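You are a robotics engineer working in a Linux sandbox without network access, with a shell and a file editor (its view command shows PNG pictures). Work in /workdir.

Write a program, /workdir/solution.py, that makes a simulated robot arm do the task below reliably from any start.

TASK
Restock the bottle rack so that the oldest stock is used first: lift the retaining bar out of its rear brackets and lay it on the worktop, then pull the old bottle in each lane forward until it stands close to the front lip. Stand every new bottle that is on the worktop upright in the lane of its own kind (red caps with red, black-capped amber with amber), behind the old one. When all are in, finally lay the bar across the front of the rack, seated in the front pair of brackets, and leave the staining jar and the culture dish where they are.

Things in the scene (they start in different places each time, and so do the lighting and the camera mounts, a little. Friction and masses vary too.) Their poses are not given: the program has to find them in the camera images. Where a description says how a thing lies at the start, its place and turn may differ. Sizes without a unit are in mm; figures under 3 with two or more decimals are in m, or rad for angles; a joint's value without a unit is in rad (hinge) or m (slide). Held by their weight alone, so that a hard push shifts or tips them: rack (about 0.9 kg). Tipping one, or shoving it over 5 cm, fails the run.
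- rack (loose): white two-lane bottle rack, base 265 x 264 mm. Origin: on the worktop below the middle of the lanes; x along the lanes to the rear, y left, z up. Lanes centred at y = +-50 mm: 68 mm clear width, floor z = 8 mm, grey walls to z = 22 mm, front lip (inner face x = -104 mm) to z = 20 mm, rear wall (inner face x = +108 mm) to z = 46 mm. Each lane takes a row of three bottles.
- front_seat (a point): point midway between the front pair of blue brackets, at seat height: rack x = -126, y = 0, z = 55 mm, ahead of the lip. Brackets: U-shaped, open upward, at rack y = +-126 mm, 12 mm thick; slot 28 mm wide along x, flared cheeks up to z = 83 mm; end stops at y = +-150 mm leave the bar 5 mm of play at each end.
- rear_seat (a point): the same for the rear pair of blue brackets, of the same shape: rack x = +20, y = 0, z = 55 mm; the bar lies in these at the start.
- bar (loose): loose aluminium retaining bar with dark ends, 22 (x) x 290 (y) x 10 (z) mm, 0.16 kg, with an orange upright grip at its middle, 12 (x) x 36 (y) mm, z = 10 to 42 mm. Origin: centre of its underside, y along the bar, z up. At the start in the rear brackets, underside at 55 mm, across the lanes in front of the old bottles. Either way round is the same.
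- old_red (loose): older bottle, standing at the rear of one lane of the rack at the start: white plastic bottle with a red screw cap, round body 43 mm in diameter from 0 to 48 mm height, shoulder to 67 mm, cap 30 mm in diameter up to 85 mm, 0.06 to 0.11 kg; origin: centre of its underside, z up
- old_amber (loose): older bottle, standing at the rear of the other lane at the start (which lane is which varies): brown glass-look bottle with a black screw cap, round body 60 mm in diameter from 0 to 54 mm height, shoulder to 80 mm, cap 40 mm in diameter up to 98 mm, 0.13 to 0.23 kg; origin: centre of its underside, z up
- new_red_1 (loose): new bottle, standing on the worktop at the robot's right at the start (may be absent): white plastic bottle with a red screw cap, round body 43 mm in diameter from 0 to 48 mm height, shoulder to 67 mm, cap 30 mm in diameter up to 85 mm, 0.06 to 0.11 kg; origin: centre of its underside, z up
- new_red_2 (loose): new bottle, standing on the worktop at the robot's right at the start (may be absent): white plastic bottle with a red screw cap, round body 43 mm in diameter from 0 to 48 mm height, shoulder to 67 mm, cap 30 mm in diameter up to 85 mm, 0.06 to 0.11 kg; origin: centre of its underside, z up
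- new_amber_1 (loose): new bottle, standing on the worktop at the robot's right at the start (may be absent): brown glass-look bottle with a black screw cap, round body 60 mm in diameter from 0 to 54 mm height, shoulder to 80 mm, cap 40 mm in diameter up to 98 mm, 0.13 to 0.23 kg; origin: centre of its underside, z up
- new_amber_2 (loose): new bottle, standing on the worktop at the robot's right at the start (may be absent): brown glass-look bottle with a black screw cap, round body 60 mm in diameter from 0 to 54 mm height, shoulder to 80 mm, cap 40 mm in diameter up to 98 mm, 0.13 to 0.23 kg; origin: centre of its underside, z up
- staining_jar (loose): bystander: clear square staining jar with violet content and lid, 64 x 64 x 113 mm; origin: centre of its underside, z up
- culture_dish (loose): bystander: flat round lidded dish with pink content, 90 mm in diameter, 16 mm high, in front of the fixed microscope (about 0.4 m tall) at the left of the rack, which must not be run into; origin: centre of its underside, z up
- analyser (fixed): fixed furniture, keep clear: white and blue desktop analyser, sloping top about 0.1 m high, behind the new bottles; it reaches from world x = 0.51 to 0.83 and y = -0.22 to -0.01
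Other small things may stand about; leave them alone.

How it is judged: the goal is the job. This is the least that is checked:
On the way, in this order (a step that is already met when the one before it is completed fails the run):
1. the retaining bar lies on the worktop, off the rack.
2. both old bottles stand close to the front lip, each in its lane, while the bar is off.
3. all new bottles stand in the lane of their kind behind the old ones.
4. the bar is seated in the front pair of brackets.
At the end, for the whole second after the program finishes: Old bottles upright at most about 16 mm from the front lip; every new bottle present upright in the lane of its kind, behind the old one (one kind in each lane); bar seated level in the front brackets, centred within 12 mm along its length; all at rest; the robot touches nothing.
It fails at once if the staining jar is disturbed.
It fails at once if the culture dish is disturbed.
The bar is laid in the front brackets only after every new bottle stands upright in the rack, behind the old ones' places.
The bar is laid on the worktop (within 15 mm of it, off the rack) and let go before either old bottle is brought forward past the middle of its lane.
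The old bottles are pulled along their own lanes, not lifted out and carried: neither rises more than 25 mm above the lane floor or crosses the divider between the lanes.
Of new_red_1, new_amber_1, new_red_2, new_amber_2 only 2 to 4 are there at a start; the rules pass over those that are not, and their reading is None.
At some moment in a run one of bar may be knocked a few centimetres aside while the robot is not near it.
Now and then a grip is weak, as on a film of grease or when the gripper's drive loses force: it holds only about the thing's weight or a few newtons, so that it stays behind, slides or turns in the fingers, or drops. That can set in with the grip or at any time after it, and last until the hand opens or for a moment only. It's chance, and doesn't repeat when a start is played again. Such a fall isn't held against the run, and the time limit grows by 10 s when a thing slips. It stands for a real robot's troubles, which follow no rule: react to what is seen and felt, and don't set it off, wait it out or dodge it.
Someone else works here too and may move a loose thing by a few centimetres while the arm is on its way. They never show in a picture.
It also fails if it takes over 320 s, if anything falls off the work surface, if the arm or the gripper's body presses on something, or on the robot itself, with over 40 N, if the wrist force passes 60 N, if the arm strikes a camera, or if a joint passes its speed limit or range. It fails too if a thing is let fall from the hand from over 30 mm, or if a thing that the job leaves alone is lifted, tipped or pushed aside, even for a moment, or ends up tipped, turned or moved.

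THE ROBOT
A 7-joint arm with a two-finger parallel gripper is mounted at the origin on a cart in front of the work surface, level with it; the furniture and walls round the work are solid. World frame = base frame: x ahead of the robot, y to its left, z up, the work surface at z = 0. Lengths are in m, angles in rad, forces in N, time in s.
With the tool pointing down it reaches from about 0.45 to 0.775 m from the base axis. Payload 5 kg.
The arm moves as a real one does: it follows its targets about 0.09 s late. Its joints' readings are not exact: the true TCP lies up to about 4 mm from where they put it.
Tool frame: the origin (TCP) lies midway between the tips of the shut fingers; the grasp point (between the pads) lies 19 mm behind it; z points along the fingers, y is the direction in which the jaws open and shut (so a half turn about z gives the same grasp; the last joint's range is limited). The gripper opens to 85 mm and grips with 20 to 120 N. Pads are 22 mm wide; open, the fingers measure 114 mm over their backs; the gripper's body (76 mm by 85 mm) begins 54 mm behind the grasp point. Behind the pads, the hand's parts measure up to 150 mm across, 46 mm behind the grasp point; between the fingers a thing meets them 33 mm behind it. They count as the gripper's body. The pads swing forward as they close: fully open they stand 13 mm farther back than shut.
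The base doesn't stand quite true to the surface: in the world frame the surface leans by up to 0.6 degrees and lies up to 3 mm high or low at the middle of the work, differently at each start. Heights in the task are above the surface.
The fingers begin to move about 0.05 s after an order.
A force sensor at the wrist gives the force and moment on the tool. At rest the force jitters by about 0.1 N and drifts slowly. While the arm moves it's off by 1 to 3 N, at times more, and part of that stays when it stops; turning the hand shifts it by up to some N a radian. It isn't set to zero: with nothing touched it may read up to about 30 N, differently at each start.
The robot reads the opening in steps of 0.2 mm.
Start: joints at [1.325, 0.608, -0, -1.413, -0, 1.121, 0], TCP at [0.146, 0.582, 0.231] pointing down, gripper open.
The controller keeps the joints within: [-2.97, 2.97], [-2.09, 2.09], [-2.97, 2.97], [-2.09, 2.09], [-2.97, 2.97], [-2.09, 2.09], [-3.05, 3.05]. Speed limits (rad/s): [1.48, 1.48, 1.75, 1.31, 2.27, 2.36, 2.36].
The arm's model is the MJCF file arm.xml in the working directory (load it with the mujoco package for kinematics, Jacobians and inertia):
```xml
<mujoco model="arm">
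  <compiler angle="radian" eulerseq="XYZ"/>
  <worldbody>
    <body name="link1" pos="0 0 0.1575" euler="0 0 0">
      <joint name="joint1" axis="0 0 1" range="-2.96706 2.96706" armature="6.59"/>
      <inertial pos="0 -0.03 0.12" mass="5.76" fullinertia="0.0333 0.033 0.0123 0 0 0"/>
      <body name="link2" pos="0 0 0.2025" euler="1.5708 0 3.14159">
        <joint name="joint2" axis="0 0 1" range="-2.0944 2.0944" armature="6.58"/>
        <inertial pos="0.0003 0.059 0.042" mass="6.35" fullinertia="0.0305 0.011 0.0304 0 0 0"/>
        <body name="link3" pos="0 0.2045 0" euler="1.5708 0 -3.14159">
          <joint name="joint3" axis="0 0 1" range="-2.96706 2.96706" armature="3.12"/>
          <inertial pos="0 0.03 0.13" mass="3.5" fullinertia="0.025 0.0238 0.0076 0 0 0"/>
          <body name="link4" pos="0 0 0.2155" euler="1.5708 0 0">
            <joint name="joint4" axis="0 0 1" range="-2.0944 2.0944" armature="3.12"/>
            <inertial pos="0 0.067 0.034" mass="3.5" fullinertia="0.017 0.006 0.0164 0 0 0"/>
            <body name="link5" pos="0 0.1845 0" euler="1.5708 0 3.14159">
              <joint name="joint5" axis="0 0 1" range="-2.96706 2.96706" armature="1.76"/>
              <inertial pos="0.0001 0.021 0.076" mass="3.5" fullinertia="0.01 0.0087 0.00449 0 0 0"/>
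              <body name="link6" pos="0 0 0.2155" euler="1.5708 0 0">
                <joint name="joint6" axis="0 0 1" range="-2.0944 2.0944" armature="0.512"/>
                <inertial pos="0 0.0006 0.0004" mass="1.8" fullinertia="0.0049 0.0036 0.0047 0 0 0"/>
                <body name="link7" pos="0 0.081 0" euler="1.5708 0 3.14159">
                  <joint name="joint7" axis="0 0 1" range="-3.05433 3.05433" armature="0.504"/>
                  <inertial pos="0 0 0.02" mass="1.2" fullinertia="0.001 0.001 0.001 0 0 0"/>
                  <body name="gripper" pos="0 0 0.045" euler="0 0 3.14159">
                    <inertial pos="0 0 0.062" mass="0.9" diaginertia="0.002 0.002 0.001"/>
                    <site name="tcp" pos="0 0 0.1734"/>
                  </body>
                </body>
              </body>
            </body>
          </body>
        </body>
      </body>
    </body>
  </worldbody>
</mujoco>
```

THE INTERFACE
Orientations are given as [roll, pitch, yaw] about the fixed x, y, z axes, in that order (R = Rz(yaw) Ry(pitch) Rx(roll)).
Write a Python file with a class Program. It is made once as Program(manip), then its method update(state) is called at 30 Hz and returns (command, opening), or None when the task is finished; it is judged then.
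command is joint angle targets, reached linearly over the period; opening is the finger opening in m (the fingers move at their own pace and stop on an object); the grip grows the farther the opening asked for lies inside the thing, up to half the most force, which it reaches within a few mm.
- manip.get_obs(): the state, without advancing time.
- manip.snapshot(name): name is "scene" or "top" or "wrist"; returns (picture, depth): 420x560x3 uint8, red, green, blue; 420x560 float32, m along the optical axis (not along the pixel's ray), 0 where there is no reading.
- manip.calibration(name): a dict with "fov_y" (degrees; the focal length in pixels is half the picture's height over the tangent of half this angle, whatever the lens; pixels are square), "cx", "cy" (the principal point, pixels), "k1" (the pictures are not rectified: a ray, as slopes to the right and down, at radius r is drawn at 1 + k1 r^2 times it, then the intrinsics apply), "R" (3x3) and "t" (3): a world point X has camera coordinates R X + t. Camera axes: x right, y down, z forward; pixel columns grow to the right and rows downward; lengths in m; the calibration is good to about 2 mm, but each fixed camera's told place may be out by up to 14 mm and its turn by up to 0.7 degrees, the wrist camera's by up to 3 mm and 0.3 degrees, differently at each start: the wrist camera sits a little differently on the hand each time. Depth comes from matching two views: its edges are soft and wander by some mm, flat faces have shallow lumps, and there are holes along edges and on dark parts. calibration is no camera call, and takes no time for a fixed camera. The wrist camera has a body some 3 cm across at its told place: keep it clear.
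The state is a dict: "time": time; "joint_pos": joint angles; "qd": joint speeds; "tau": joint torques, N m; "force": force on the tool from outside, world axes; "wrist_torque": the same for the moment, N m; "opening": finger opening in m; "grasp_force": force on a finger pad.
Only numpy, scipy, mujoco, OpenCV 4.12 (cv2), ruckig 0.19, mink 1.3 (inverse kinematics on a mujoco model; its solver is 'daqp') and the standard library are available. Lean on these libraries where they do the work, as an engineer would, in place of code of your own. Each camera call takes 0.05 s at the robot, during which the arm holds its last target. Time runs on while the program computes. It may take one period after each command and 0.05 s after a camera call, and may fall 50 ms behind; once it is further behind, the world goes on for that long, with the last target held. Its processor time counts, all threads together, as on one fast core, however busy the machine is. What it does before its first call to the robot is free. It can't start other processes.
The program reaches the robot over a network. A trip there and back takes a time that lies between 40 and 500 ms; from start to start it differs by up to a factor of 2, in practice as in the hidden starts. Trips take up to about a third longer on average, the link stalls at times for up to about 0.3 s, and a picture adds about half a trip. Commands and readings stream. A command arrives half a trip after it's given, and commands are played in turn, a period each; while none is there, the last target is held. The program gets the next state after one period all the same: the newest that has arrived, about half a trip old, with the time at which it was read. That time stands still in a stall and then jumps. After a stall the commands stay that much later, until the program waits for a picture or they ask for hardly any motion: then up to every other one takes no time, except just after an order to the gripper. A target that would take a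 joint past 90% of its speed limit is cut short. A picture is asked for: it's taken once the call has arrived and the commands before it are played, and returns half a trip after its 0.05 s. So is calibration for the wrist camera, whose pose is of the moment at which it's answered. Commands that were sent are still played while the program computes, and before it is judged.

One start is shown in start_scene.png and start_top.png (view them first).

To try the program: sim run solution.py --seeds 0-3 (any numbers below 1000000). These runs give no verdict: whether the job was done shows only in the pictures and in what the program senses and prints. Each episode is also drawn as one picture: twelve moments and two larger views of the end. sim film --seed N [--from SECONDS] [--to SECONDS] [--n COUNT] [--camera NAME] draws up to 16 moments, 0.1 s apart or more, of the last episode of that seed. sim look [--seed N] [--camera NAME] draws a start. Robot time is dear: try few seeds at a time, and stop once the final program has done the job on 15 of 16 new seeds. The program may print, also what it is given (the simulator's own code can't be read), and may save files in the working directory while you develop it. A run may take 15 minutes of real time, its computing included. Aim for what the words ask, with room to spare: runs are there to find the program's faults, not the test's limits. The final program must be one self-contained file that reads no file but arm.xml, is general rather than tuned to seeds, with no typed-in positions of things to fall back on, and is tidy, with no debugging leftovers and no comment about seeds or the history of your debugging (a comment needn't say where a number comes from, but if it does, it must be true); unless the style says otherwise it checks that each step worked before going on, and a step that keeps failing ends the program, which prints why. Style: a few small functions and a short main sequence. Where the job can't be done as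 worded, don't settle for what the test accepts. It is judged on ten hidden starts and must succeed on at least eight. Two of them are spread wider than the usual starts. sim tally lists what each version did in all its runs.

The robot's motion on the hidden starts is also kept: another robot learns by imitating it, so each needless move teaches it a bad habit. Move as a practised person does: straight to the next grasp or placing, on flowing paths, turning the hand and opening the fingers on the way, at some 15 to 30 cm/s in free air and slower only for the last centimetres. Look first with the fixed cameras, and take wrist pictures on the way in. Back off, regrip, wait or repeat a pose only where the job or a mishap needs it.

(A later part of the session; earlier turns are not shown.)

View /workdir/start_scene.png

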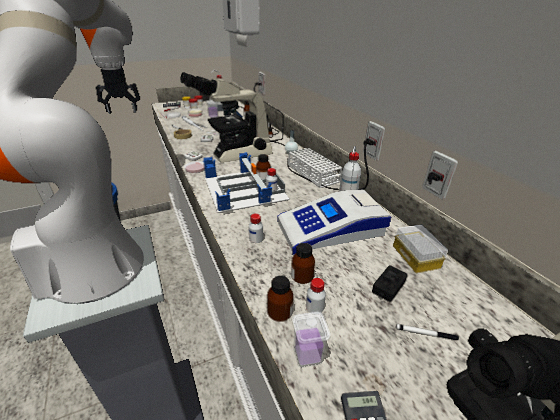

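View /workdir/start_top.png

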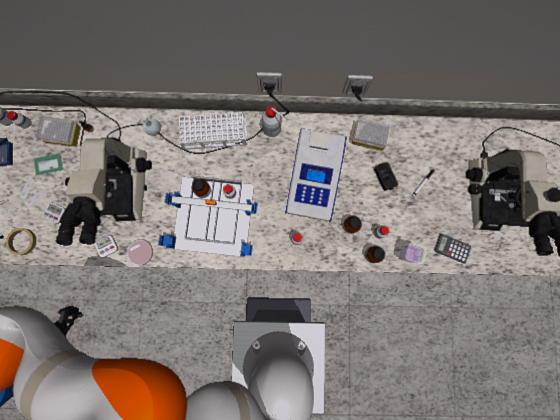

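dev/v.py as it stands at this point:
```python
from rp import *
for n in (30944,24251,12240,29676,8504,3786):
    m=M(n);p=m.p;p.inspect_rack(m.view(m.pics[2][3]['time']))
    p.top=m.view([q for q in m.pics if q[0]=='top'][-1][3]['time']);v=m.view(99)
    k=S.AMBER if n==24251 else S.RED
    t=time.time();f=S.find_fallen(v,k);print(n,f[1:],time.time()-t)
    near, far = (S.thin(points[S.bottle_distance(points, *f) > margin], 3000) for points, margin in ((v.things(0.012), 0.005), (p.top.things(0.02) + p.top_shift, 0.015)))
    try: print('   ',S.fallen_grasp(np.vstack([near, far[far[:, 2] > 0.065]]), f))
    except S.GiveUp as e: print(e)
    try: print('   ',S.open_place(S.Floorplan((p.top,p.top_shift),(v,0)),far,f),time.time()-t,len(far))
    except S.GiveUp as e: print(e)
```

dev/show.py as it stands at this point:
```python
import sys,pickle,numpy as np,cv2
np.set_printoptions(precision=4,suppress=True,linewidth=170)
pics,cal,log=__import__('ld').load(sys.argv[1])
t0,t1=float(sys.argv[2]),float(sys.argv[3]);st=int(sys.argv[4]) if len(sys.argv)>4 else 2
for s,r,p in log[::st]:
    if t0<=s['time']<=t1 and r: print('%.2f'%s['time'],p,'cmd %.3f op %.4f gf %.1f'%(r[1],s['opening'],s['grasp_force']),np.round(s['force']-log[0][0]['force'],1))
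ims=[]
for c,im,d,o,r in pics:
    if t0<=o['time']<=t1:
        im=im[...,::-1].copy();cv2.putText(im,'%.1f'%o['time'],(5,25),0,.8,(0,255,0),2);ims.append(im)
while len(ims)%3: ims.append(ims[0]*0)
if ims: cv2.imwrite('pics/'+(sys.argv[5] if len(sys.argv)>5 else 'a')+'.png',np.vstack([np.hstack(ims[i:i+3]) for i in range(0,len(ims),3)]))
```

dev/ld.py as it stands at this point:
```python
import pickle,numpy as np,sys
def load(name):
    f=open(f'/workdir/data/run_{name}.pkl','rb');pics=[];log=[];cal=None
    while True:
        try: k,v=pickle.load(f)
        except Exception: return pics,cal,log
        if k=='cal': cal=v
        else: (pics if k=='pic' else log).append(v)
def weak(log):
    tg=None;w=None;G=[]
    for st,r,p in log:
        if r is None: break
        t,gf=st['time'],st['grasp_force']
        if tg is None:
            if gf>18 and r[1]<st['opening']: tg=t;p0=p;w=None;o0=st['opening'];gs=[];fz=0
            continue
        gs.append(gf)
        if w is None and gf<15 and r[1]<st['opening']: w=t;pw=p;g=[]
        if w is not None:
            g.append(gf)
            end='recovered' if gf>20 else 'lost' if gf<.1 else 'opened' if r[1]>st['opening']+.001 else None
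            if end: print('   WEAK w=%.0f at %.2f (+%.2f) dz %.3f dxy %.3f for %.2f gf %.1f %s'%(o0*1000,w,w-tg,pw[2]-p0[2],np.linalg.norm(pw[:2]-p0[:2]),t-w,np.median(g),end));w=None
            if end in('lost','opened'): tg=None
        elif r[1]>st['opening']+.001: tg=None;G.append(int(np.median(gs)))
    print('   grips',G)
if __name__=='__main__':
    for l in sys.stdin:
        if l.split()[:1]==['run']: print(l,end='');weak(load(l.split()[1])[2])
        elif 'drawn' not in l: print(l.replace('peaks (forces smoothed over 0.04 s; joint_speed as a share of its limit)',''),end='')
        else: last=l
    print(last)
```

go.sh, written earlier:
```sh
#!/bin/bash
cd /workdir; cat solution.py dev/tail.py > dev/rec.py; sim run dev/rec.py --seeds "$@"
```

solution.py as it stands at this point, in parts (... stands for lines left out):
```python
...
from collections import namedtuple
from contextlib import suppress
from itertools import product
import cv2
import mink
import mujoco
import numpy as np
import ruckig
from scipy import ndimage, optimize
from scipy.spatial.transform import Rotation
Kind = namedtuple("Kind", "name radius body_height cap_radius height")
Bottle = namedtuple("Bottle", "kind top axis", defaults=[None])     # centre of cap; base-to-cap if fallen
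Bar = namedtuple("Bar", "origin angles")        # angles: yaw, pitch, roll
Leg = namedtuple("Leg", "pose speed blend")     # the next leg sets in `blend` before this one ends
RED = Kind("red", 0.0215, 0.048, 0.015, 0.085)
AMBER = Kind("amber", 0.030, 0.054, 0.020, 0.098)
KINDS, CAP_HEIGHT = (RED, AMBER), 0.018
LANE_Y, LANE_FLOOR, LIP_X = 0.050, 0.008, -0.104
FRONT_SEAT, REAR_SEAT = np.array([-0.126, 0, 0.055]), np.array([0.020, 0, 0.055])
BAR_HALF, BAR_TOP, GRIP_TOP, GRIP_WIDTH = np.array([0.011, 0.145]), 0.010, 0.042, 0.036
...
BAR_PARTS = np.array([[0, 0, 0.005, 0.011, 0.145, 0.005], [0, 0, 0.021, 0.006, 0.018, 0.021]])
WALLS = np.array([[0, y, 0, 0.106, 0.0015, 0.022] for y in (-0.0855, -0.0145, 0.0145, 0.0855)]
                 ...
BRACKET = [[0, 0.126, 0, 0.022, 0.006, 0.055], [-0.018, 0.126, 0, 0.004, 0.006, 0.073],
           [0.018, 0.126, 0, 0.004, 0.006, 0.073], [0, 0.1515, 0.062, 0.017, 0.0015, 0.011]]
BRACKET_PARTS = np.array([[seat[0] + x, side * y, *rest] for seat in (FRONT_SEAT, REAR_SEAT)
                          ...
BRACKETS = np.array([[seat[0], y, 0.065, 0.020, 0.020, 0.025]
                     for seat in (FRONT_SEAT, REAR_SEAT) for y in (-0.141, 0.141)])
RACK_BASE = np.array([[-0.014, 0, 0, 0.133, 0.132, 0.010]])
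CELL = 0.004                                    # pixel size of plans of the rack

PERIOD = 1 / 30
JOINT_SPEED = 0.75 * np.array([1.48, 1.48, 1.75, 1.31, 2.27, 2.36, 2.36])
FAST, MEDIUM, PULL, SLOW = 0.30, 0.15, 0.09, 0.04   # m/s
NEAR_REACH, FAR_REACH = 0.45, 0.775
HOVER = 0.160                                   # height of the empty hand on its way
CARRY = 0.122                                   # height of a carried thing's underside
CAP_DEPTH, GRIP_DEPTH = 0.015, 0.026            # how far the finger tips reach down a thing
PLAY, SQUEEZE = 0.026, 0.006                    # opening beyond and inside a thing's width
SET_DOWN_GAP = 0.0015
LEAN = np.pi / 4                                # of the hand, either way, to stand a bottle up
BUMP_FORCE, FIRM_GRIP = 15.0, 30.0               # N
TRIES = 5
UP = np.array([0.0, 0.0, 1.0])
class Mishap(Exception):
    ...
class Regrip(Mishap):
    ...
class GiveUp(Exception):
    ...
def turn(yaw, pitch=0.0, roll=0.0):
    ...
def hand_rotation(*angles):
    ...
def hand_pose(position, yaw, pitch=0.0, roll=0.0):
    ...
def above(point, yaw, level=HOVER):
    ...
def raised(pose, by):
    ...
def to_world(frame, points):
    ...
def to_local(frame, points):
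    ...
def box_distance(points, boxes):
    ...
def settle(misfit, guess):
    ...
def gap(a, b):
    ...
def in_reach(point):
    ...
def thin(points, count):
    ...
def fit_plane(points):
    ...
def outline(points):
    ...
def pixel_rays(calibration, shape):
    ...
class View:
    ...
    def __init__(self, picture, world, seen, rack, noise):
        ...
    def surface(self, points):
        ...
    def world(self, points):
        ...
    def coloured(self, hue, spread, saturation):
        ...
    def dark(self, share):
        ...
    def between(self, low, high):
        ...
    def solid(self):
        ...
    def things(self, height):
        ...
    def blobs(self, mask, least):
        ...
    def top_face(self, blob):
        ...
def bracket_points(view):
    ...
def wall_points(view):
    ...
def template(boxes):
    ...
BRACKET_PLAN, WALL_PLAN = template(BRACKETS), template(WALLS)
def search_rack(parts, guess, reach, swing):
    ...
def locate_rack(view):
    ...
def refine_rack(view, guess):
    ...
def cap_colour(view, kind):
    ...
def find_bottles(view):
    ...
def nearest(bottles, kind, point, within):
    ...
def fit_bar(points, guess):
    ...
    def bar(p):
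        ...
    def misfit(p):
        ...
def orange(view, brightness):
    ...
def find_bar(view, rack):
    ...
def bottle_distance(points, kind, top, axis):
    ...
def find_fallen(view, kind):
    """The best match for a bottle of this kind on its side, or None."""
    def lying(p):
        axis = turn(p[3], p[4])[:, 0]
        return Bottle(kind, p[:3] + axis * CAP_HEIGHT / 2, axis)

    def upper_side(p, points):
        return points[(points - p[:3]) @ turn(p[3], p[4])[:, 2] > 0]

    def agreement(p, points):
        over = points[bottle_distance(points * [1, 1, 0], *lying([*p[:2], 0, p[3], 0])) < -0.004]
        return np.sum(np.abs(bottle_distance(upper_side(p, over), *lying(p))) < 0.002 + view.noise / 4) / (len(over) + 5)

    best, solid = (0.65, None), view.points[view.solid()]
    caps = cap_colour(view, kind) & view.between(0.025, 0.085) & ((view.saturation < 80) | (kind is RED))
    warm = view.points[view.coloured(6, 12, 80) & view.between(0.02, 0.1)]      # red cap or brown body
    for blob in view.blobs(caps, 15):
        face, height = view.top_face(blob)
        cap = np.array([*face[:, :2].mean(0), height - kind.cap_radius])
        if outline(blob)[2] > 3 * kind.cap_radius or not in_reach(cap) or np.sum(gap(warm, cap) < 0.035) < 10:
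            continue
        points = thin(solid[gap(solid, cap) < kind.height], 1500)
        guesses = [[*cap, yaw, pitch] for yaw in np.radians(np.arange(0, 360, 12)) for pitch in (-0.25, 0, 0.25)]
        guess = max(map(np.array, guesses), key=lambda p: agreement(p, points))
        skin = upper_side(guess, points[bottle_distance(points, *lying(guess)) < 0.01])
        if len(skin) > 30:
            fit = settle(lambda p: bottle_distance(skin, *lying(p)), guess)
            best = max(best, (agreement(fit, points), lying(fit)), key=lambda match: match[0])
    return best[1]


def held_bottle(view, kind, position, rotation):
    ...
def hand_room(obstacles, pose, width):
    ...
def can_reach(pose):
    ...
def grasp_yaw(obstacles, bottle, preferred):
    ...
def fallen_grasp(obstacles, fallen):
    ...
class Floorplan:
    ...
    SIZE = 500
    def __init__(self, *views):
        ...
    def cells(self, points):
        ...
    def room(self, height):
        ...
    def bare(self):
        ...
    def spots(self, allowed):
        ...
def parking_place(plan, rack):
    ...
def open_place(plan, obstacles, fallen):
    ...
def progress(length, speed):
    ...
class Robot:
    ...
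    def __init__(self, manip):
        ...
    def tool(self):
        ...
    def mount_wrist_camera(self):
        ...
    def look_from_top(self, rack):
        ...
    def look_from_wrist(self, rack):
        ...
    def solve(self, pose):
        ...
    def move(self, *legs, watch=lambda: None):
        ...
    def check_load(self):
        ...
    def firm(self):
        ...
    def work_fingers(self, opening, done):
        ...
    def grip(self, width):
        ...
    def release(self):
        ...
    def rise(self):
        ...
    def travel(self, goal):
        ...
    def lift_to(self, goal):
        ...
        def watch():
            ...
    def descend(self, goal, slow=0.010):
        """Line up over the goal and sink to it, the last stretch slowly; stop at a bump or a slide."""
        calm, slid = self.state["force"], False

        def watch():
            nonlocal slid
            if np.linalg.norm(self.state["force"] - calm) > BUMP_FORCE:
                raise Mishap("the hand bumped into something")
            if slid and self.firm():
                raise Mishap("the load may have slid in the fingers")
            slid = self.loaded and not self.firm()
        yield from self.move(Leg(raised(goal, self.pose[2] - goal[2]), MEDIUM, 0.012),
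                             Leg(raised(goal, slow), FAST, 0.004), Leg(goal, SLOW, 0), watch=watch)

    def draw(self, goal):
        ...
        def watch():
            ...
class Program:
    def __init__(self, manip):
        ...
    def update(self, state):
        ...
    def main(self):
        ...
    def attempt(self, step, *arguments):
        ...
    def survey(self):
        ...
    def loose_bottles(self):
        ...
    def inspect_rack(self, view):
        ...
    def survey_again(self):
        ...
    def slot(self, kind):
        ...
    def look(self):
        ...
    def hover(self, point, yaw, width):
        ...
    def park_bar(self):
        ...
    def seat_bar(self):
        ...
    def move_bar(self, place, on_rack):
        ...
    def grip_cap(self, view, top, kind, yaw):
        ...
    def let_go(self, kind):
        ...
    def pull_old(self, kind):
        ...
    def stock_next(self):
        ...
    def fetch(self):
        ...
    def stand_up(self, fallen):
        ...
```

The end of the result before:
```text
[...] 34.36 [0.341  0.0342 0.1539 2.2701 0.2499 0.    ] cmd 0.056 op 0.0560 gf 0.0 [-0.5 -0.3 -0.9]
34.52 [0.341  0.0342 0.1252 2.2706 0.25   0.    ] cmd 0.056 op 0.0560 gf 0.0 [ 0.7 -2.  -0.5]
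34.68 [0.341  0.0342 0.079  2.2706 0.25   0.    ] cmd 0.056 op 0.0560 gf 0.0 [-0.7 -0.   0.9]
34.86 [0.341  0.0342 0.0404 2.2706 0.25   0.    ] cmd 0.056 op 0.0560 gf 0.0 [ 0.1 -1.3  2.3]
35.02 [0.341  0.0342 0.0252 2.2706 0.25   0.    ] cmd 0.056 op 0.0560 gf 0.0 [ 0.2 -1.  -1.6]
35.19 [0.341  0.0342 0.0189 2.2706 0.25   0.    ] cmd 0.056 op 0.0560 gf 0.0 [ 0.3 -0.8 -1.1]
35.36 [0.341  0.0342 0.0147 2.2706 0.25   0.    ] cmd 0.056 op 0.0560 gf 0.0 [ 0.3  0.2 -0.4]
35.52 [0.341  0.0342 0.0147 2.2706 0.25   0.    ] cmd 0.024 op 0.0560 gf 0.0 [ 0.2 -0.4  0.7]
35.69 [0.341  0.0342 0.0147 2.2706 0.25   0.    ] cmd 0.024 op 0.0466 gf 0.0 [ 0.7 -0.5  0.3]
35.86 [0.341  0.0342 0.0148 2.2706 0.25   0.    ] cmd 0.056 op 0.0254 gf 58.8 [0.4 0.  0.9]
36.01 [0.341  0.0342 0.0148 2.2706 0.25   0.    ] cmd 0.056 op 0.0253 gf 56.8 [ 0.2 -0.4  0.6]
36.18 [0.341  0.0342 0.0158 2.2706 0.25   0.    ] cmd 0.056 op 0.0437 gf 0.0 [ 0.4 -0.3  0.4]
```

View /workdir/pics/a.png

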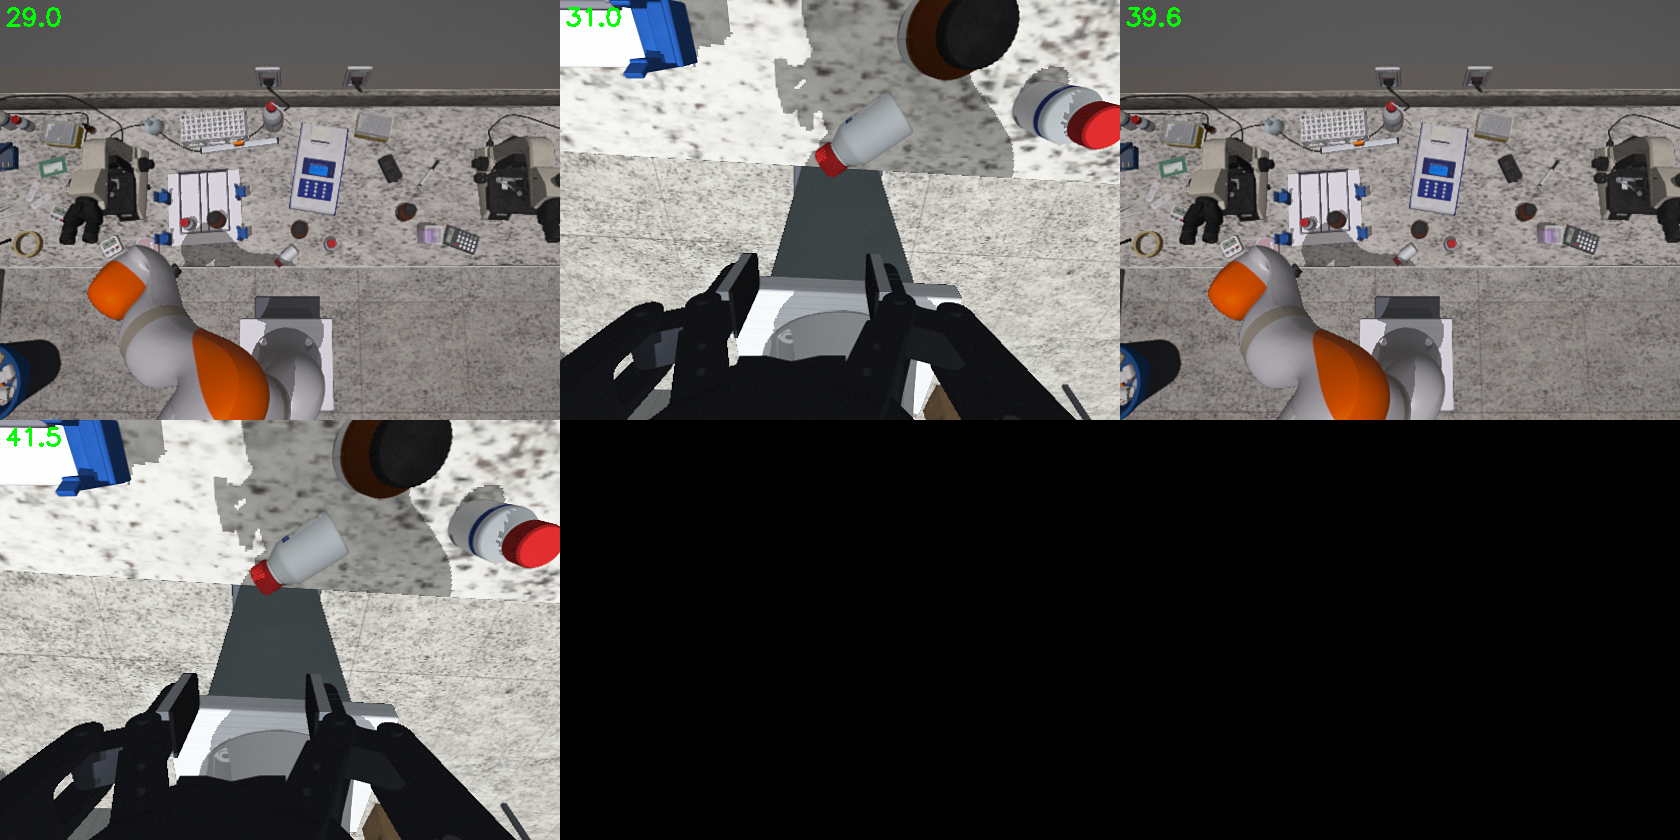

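```bash
cd /workdir; python - <<'E'
s=open('solution.py').read()
def rep(a,b):
    global s
    assert s.count(a)==1,a
    s=s.replace(a,b)
rep("""    def agreement(p, points):
""","""    def matches(p, points):
        \"\"\"How many of the points within the bottle's footprint lie on it, and what share that is.\"\"\"
""")
rep("""        return np.sum(np.abs(bottle_distance(upper_side(p, over), *lying(p))) < 0.002 + view.noise / 4) / (len(over) + 5)
""","""        count = np.sum(np.abs(bottle_distance(upper_side(p, over), *lying(p))) < 0.002 + view.noise / 4)
        return count, count / (len(over) + 5)
""")
rep("key=lambda p: agreement(p, points))","key=lambda p: matches(p, points))")
rep("(agreement(fit, points), lying(fit))","(matches(fit, points)[1], lying(fit))")
rep("best, solid = (0.65, None)","best, solid = (0.6, None)")
rep("self.pose[2] - goal[2]), MEDIUM, 0.012)","self.pose[2] - goal[2]), FAST, 0.012)")
rep("FAST, MEDIUM, PULL, SLOW = 0.30, 0.15, 0.09, 0.04   # m/s","FAST, PULL, SLOW = 0.30, 0.09, 0.04             # m/s")
open('solution.py','w').write(s)
E
python dev/v.py; X=dev/drop.py dev/go.sh 24-29
```

```text
30944 (array([0.4271, 0.0278, 0.0207]), array([-0.1929,  0.9812, -0.007 ])) 0.07420563697814941
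    (array([ 0.4389, -0.032 ,  0.0141,  1.7649,  0.    ,  0.    ]), 0.043)
    (array([ 0.522, -0.502]), np.float64(-2.335869396356035)) 1.8283030986785889 3087
24251 (array([0.4279, 0.1307, 0.0265]), array([-0.2091,  0.9773, -0.0337])) 0.22809910774230957
    (array([0.4428, 0.0613, 0.0169, 1.7816, 0.    , 0.    ]), 0.06)
    (array([ 0.526, -0.286]), np.float64(-1.6980137445970536)) 1.573457956314087 3094
12240 (array([0.3395, 0.038 , 0.0194]), array([-0.611 ,  0.7912, -0.0252])) 0.07064008712768555
the fallen red bottle lies where the fingers cannot get at it
    (array([ 0.43 , -0.254]), np.float64(-2.4335514763921506)) 0.9013845920562744 3084
29676 (array([ 0.6167, -0.0057,  0.0204]), array([ 0.9847, -0.1731, -0.0179])) 0.07349538803100586
the fallen red bottle lies where the fingers cannot get at it
    (array([ 0.454, -0.33 ]), np.float64(-2.528534300568663)) 1.4902923107147217 3024
8504 (array([ 0.4369, -0.0817,  0.0207]), array([-0.1765, -0.9842, -0.0135])) 0.05124306678771973
    (array([ 0.4477, -0.0217,  0.0095, -1.7482,  0.    ,  0.    ]), 0.043)
    (array([ 0.514, -0.53 ]), np.float64(-2.3707226341863032)) 1.730992317199707 3075
3786 (array([0.5071, 0.2426, 0.0288]), array([-0.9863,  0.1647, -0.0077])) 0.11904621124267578
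    (array([0.5673, 0.2326, 0.0222, 2.9762, 0.    , 0.    ]), 0.043)
    (array([ 0.45 , -0.018]), np.float64(-1.93997868712329)) 0.799689769744873 3005
seed 24: ran (100.97 s, 1.97 s of it while the program computed)
  : {'wrist_N': 40.82, 'joint_speed': 0.77}; upsets: ['new_red_1 was moved 35 mm at 28.8 s', 'bar knocked at 40.3 s']
  printed:
    run 30944
   WEAK w=29 at 31.01 (+1.35) dz 0.123 dxy 0.044 for 0.00 gf 0.0 lost
   WEAK w=37 at 58.20 (+0.28) dz 0.006 dxy 0.000 for 0.03 gf 10.1 opened
   grips [59, 60, 58, 59, 60, 59, 60, 59, 59, 59]
    20.3 s, pull_old: the grip went weak.
    DROP 30.6917 [ 0.43967623 -0.06003598  0.18173882  0.00783904  0.          0.        ]
    31.4 s, stock_next: the load slipped out of the fingers.
    58.5 s, stock_next: the grip went weak.
    The rack is restocked.
seed 25: ran (54.77 s, 1.53 s of it while the program computed)
  : {'wrist_N': 25.26, 'joint_speed': 0.76}
  printed:
    run 24251
   WEAK w=38 at 25.99 (+1.23) dz 0.120 dxy 0.023 for 0.00 gf 0.0 lost
   grips [59, 59, 59, 59, 64]
    DROP 25.6667 [ 0.4496122   0.0225689   0.18593373 -0.03479813  0.          0.        ]
    26.3 s, stock_next: the load slipped out of the fingers.
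    51.6 s, stock_next: the fallen amber bottle is not to be seen.
    Stopped: one amber bottle is lost.
seed 26: ran (116.69 s, 1.52 s of it while the program computed)
  : {'wrist_N': 22.64, 'joint_speed': 0.8}; upsets: ['bar knocked at 15.1 s']
  printed:
    run 12240
   WEAK w=28 at 26.53 (+2.05) dz 0.123 dxy 0.256 for 0.00 gf 0.0 lost
   grips [59, 58, 60, 59, 59, 60, 59, 60, 59]
    DROP 26.175 [ 0.50360431  0.19852284  0.192      -0.01913719  0.          0.        ]
    26.9 s, stock_next: the load slipped out of the fingers.
    90.7 s, seat_bar: the bar is not to be seen.
    96.1 s, seat_bar: the bar is not to be seen.
    101.5 s, seat_bar: the bar is not to be seen.
    106.9 s, seat_bar: the bar is not to be seen.
    112.5 s, seat_bar: the bar is not to be seen.
    Stopped: seat_bar failed 5 times.
seed 27: ran (41.41 s, 0.98 s of it while the program computed)
  : {'wrist_N': 12.55, 'joint_speed': 0.77}; upsets: ['new_red_1 was moved 32 mm at 22.5 s']
  printed:
    run 29676
   WEAK w=28 at 25.75 (+1.59) dz 0.122 dxy 0.127 for 0.02 gf 7.5 lost
   grips [59, 59, 60, 59]
    DROP 25.4833 [ 0.44240434  0.03806012  0.192      -0.04607644  0.          0.        ]
    26.1 s, stock_next: the load slipped out of the fingers.
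    Stopped: the fallen red bottle lies where the fingers cannot get at it.
seed 28: ran (100.05 s, 1.72 s of it while the program computed)
  : {'wrist_N': 16.61, 'joint_speed': 0.8}; upsets: ['bar knocked at 42.9 s']
  printed:
    run 8504
   WEAK w=28 at 26.97 (+1.50) dz 0.121 dxy 0.097 for 0.00 gf 0.0 lost
   grips [59, 59, 60, 59, 59, 59, 60, 60, 59, 60]
    DROP 26.6667 [ 0.45595516  0.03674659  0.19199799 -0.13437783  0.          0.        ]
    27.3 s, stock_next: the load slipped out of the fingers.
    34.3 s, stock_next: the load slipped out of the fingers.
    The rack is restocked.
seed 29: ran (112.32 s, 2.14 s of it while the program computed)
  : {'wrist_N': 14.35, 'joint_speed': 0.78}; upsets: ['bar knocked at 46.9 s']
  printed:
    run 3786
   WEAK w=28 at 34.66 (+2.74) dz 0.118 dxy 0.465 for 0.00 gf 0.0 lost
   grips [59, 58, 58, 59, 60, 60, 60, 59, 59, 60, 60, 59]
    13.3 s, pull_old: the grip went weak.
    16.5 s, pull_old: the grip went weak.
    DROP 34.3583 [ 0.50141409  0.21216934  0.192      -0.06270482  0.          0.        ]
    35.0 s, stock_next: the load slipped out of the fingers.
    The rack is restocked.
6 run
seed 29 drawn, picture: /workdir/pics/film_44_29.png
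```

```bash
cd /workdir; python dev/show.py 24251 28 56 9999 a; python dev/show.py 12240 84 97 9999 b; python - <<'E'
import sys;sys.path.insert(0,'dev');import ld,numpy as np
np.set_printoptions(precision=3,suppress=True,linewidth=170)
for n in (30944,24251,12240):
    _,_,log=ld.load(n);f0=log[0][0]['force'];last=0
    for s,r,p in log:
        if np.linalg.norm(s['force']-f0)>20 and s['time']>last+.5: last=s['time'];print(n,round(last,2),p,s['force']-f0,s['opening'],s['grasp_force'])
E
```

View /workdir/pics/a.png

View /workdir/pics/b.png

```text
30944 73.12 [0.434 0.046 0.012 1.566 0.785 0.   ] [ 7.437  4.561 22.652] 0.04544 11.450949126156047
30944 73.65 [0.434 0.046 0.027 1.566 0.785 0.   ] [ 9.902  5.661 38.533] 0.028 68.50063376245089
30944 79.35 [ 0.415 -0.19   0.075 -1.981 -0.79   0.   ] [ 3.284 -0.767 21.268] 0.027680000000000003 61.56923626083881
30944 84.6 [ 0.422 -0.184  0.068  0.007  0.     0.   ] [ 0.394  1.774 20.879] 0.02816 57.75418340053875
30944 94.3 [ 0.352  0.261  0.017  0.005 -0.006 -0.   ] [-4.162  1.056 40.213] 0.03536 36.26005232334137
24251 12.72 [ 0.59   0.322  0.091 -0.035  0.     0.   ] [-1.907 -4.196 23.44 ] 0.03808 38.5433672789668
24251 24.76 [ 0.45   0.023  0.085 -0.035  0.     0.   ] [-3.944 -0.953 22.684] 0.0376 57.36852033762261
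24251 44.29 [0.44  0.063 0.019 1.714 0.    0.   ] [-0.343  0.019 35.89 ] 0.057760000000000006 55.99850777769461
12240 24.48 [ 0.48   0.044  0.069 -0.109  0.     0.   ] [-1.844  2.466 24.157] 0.02816 46.450047688737186
12240 32.85 [ 0.453 -0.045  0.083  0.065  0.     0.   ] [-3.769  3.994 28.331] 0.03808 30.141288422310026
12240 83.02 [ 0.433 -0.16   0.07   0.066  0.     0.   ] [-0.659  2.933 22.824] 0.027680000000000003 58.823256070754724
```

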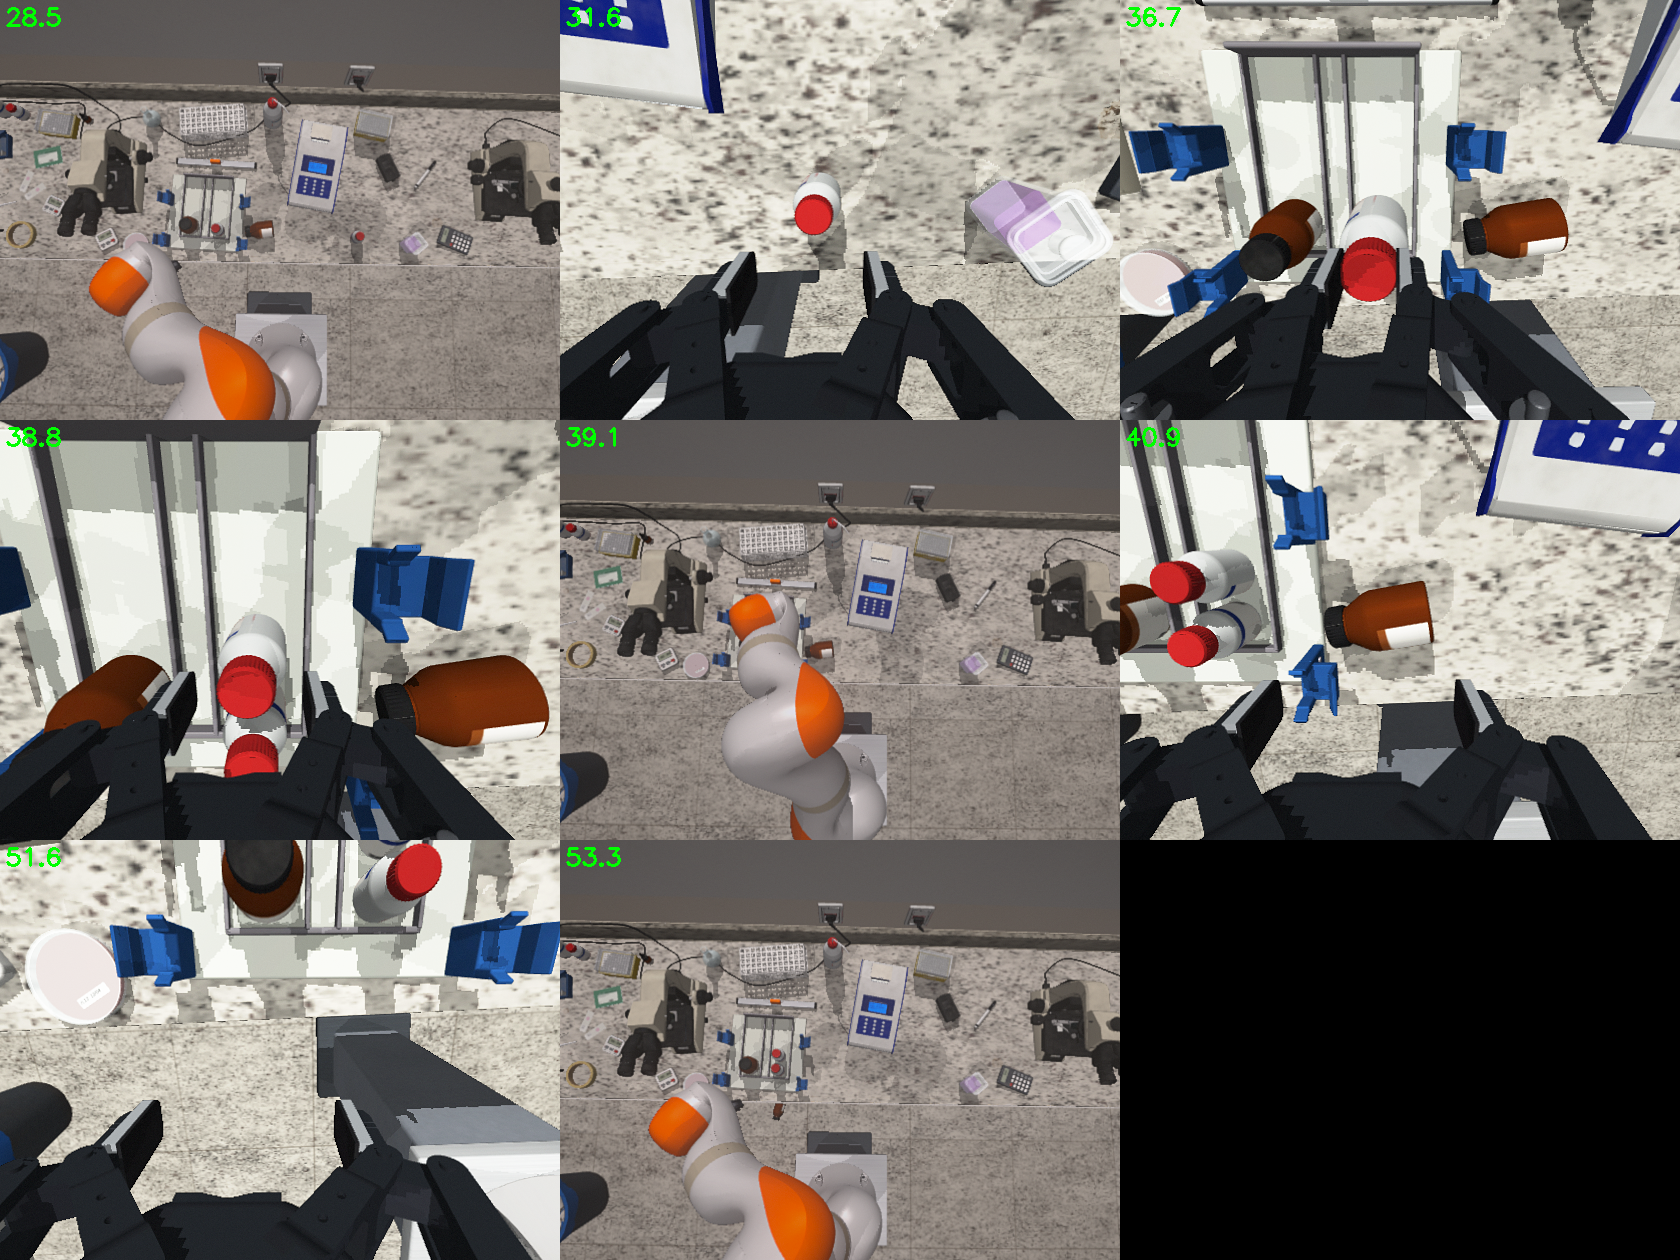

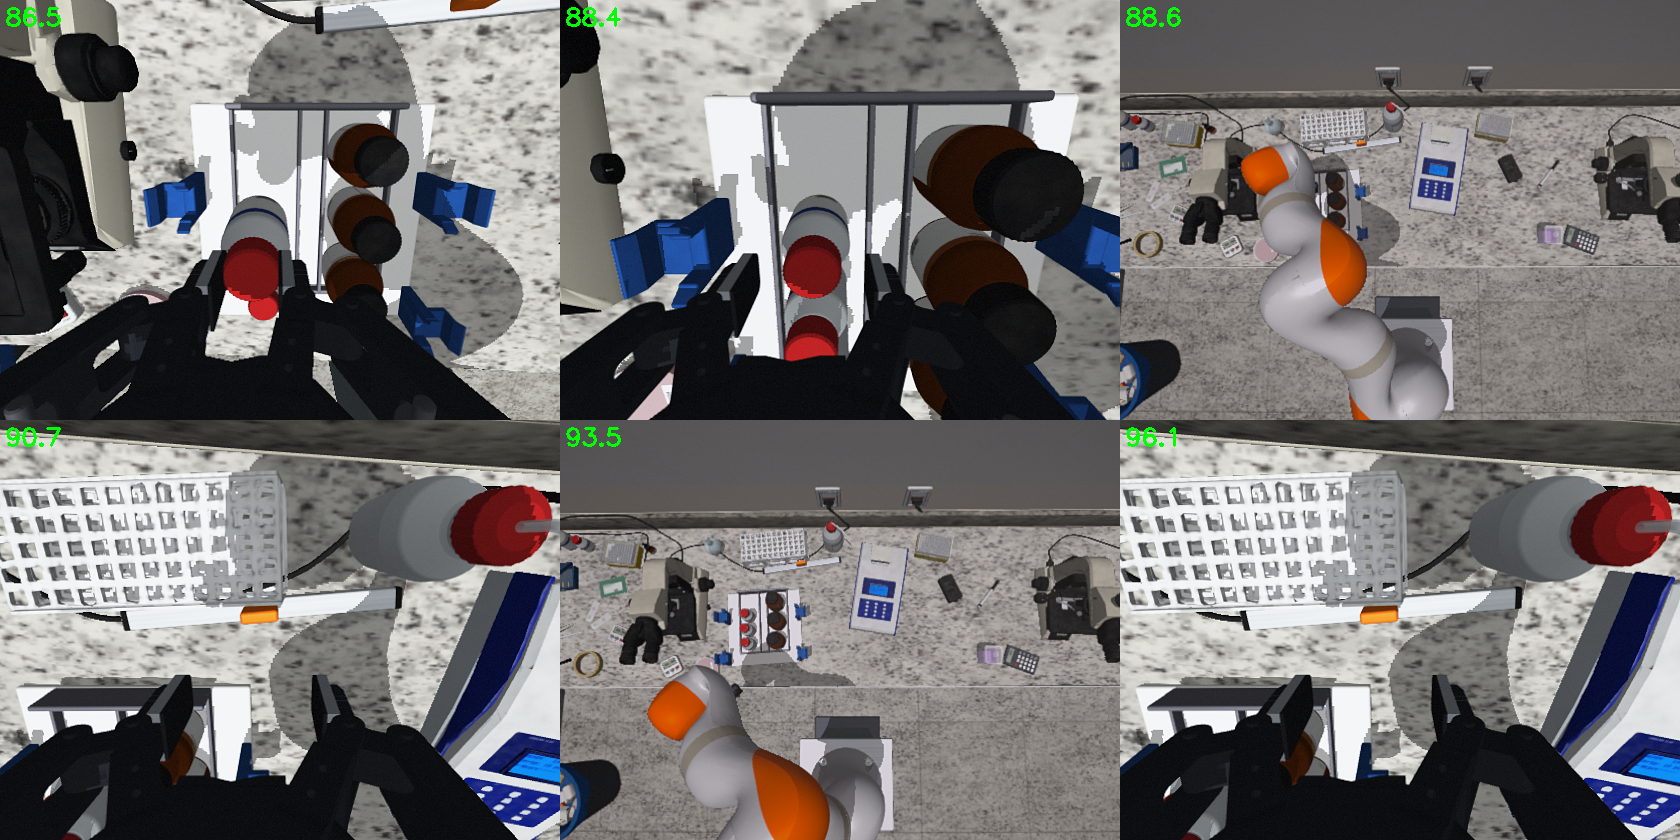

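```bash
cd /workdir; python dev/show.py 30944 94.1 94.7 1 c;python dev/show.py 30944 72.6 73.9 2 c;  python dev/show.py 12240 32.7 33.2 1 c
```

```text
94.12 [ 0.3524  0.2613  0.0173  0.0047 -0.0059 -0.0001] cmd 0.030 op 0.0606 gf 0.0 [ 0.7  0.5 -0.8]
94.13 [ 0.3524  0.2613  0.0173  0.0047 -0.0059 -0.0001] cmd 0.030 op 0.0595 gf 0.0 [ 0.7  0.5 -0.8]
94.15 [ 0.3524  0.2613  0.0173  0.0047 -0.0059 -0.0001] cmd 0.030 op 0.0573 gf 0.0 [ 0.6  0.5 -0.6]
94.18 [ 0.3524  0.2613  0.0173  0.0047 -0.0059 -0.0001] cmd 0.030 op 0.0525 gf 0.0 [ 0.9  0.9 -0.4]
94.24 [ 0.3524  0.2613  0.0173  0.0047 -0.0059 -0.0001] cmd 0.030 op 0.0438 gf 0.0 [ 0.8  0.7 -0.5]
94.28 [ 0.3524  0.2613  0.0173  0.0047 -0.0059 -0.0001] cmd 0.030 op 0.0389 gf 0.0 [ 0.9  0.7 -0.4]
94.30 [ 0.3524  0.2613  0.0173  0.0047 -0.0059 -0.0001] cmd 0.030 op 0.0354 gf 36.3 [-4.2  1.1 40.2]
94.33 [ 0.3524  0.2613  0.0176  0.0047 -0.0059 -0.0001] cmd 0.030 op 0.0349 gf 58.3 [-2.  -1.6 14.5]
94.38 [ 0.3524  0.2613  0.0182  0.0047 -0.0059 -0.0001] cmd 0.030 op 0.0349 gf 58.3 [-1.2 -0.8 14.9]
94.41 [ 0.3524  0.2613  0.0194  0.0047 -0.0059 -0.0001] cmd 0.030 op 0.0349 gf 58.3 [-1.3 -0.7 15. ]
94.44 [ 0.3524  0.2613  0.0207  0.0047 -0.0059 -0.0001] cmd 0.030 op 0.0349 gf 58.3 [-1.2 -0.8 14.8]
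94.47 [ 0.3524  0.2613  0.022   0.0047 -0.0059 -0.0001] cmd 0.030 op 0.0349 gf 58.3 [-1.3 -0.7 15. ]
94.52 [ 0.3524  0.2613  0.0233  0.0047 -0.0059 -0.0001] cmd 0.030 op 0.0349 gf 58.3 [-1.2 -0.8 14.8]
94.55 [ 0.3524  0.2613  0.0247  0.0047 -0.0059 -0.0001] cmd 0.030 op 0.0349 gf 58.3 [-1.2 -0.7 14.9]
94.58 [ 0.3524  0.2613  0.026   0.0047 -0.0059 -0.0001] cmd 0.030 op 0.0349 gf 58.2 [-1.  -0.9 13.9]
94.61 [ 0.3524  0.2613  0.0273  0.0047 -0.0059 -0.0001] cmd 0.030 op 0.0349 gf 58.6 [-0.5 -0.4  9.6]
94.63 [ 0.3524  0.2613  0.0287  0.0047 -0.0059 -0.0001] cmd 0.030 op 0.0349 gf 59.7 [ 1.1  0.6 -0.6]
94.67 [ 0.3524  0.2613  0.0299  0.0047 -0.0059 -0.0001] cmd 0.030 op 0.0349 gf 59.8 [ 1.1  0.4 -2.3]
94.70 [ 0.3524  0.2613  0.0308  0.0047 -0.0059 -0.0001] cmd 0.030 op 0.0349 gf 59.8 [ 0.8  0.6 -2.7]
72.62 [0.4335 0.046  0.0122 1.566  0.7854 0.    ] cmd 0.056 op 0.0560 gf 1.5 [-0.3  3.5  2. ]
72.67 [0.4335 0.046  0.0122 1.566  0.7854 0.    ] cmd 0.024 op 0.0560 gf 1.4 [-0.4  3.4  2. ]
72.75 [0.4335 0.046  0.0122 1.566  0.7854 0.    ] cmd 0.024 op 0.0560 gf 1.2 [0.6 3.1 2.5]
72.81 [0.4335 0.046  0.0122 1.566  0.7854 0.    ] cmd 0.024 op 0.0560 gf 1.3 [0.5 2.4 2.7]
72.86 [0.4335 0.046  0.0122 1.566  0.7854 0.    ] cmd 0.024 op 0.0560 gf 1.4 [-0.2  2.6  2.1]
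72.95 [0.4335 0.046  0.0122 1.566  0.7854 0.    ] cmd 0.024 op 0.0560 gf 1.7 [0.6 3.1 2.5]
73.03 [0.4335 0.046  0.0122 1.566  0.7854 0.    ] cmd 0.024 op 0.0560 gf 1.8 [0.8 4.1 2.6]
73.08 [0.4335 0.046  0.0122 1.566  0.7854 0.    ] cmd 0.024 op 0.0502 gf 7.3 [ 9.5  5.9 12.8]
73.13 [0.4335 0.046  0.0122 1.566  0.7854 0.    ] cmd 0.024 op 0.0429 gf 13.3 [ 8.4  5.2 26.5]
73.21 [0.4335 0.046  0.0122 1.566  0.7854 0.    ] cmd 0.024 op 0.0317 gf 20.0 [11.8  5.8 38.4]
73.28 [0.4335 0.046  0.0125 1.566  0.7854 0.    ] cmd 0.024 op 0.0280 gf 68.7 [ 9.8  5.9 39.3]
73.35 [0.4335 0.046  0.0143 1.566  0.7854 0.    ] cmd 0.024 op 0.0280 gf 68.8 [ 9.8  5.9 39.1]
73.42 [0.4335 0.046  0.0169 1.566  0.7854 0.    ] cmd 0.024 op 0.0280 gf 68.8 [ 9.9  5.8 39.1]
73.48 [0.4335 0.046  0.0196 1.566  0.7854 0.    ] cmd 0.024 op 0.0280 gf 68.8 [ 9.7  5.8 39. ]
73.53 [0.4335 0.046  0.0223 1.566  0.7854 0.    ] cmd 0.024 op 0.0280 gf 68.8 [ 9.9  5.9 39.1]
73.62 [0.4335 0.046  0.0248 1.566  0.7854 0.    ] cmd 0.024 op 0.0280 gf 68.7 [ 9.8  5.9 39.2]
73.65 [0.4335 0.046  0.0265 1.566  0.7854 0.    ] cmd 0.024 op 0.0280 gf 68.5 [ 9.9  5.7 38.5]
73.73 [0.4335 0.046  0.0291 1.566  0.7854 0.    ] cmd 0.024 op 0.0278 gf 63.2 [ 8.1  1.1 19.3]
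73.82 [0.4335 0.046  0.0352 1.566  0.7854 0.    ] cmd 0.024 op 0.0277 gf 58.9 [-0.3  0.8 -1.5]
73.89 [0.4335 0.046  0.0453 1.566  0.7854 0.    ] cmd 0.024 op 0.0277 gf 58.9 [-0.6 -0.2 -0.6]
32.71 [ 0.4535 -0.0449  0.0827  0.0651  0.      0.    ] cmd 0.034 op 0.0590 gf 0.0 [-0.2  0.3 -0.4]
32.73 [ 0.4535 -0.0449  0.0827  0.0651  0.      0.    ] cmd 0.034 op 0.0566 gf 0.0 [-0.2  0.4 -0.4]
32.77 [ 0.4535 -0.0449  0.0827  0.0651  0.      0.    ] cmd 0.034 op 0.0491 gf 0.0 [-0.2  0.4 -0.3]
32.81 [ 0.4535 -0.0449  0.0827  0.0651  0.      0.    ] cmd 0.034 op 0.0442 gf 0.0 [-0.2  0.3 -0.3]
32.85 [ 0.4535 -0.0449  0.0827  0.0651  0.      0.    ] cmd 0.034 op 0.0381 gf 30.1 [-3.8  4.  28.3]
32.88 [ 0.4535 -0.0449  0.083   0.0651  0.      0.    ] cmd 0.034 op 0.0370 gf 57.3 [-5.4  2.4 29.5]
32.90 [ 0.4535 -0.0449  0.0837  0.0651  0.      0.    ] cmd 0.034 op 0.0370 gf 58.0 [-4.5  2.1 22.5]
32.95 [ 0.4535 -0.0449  0.0848  0.0651  0.      0.    ] cmd 0.034 op 0.0370 gf 58.1 [-4.3  2.  21.8]
32.98 [ 0.4535 -0.0449  0.0861  0.0651  0.      0.    ] cmd 0.034 op 0.0370 gf 58.1 [-4.3  2.2 21.6]
33.02 [ 0.4535 -0.0449  0.0874  0.0651  0.      0.    ] cmd 0.034 op 0.0370 gf 58.1 [-4.1  2.1 21.5]
33.05 [ 0.4535 -0.0449  0.0888  0.0651  0.      0.    ] cmd 0.034 op 0.0368 gf 58.2 [-3.8  2.  19.7]
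33.07 [ 0.4535 -0.0449  0.0901  0.0651  0.      0.    ] cmd 0.034 op 0.0368 gf 58.5 [-3.3  2.  16.6]
33.09 [ 0.4535 -0.0449  0.0914  0.0651  0.      0.    ] cmd 0.034 op 0.0368 gf 59.3 [-1.6  1.4  6.2]
33.12 [ 0.4535 -0.0449  0.0928  0.0651  0.      0.    ] cmd 0.034 op 0.0366 gf 59.9 [-0.2  0.3 -3.1]
33.17 [ 0.4535 -0.0449  0.0941  0.0651  0.      0.    ] cmd 0.034 op 0.0366 gf 59.9 [-0.3  0.5 -3. ]
```

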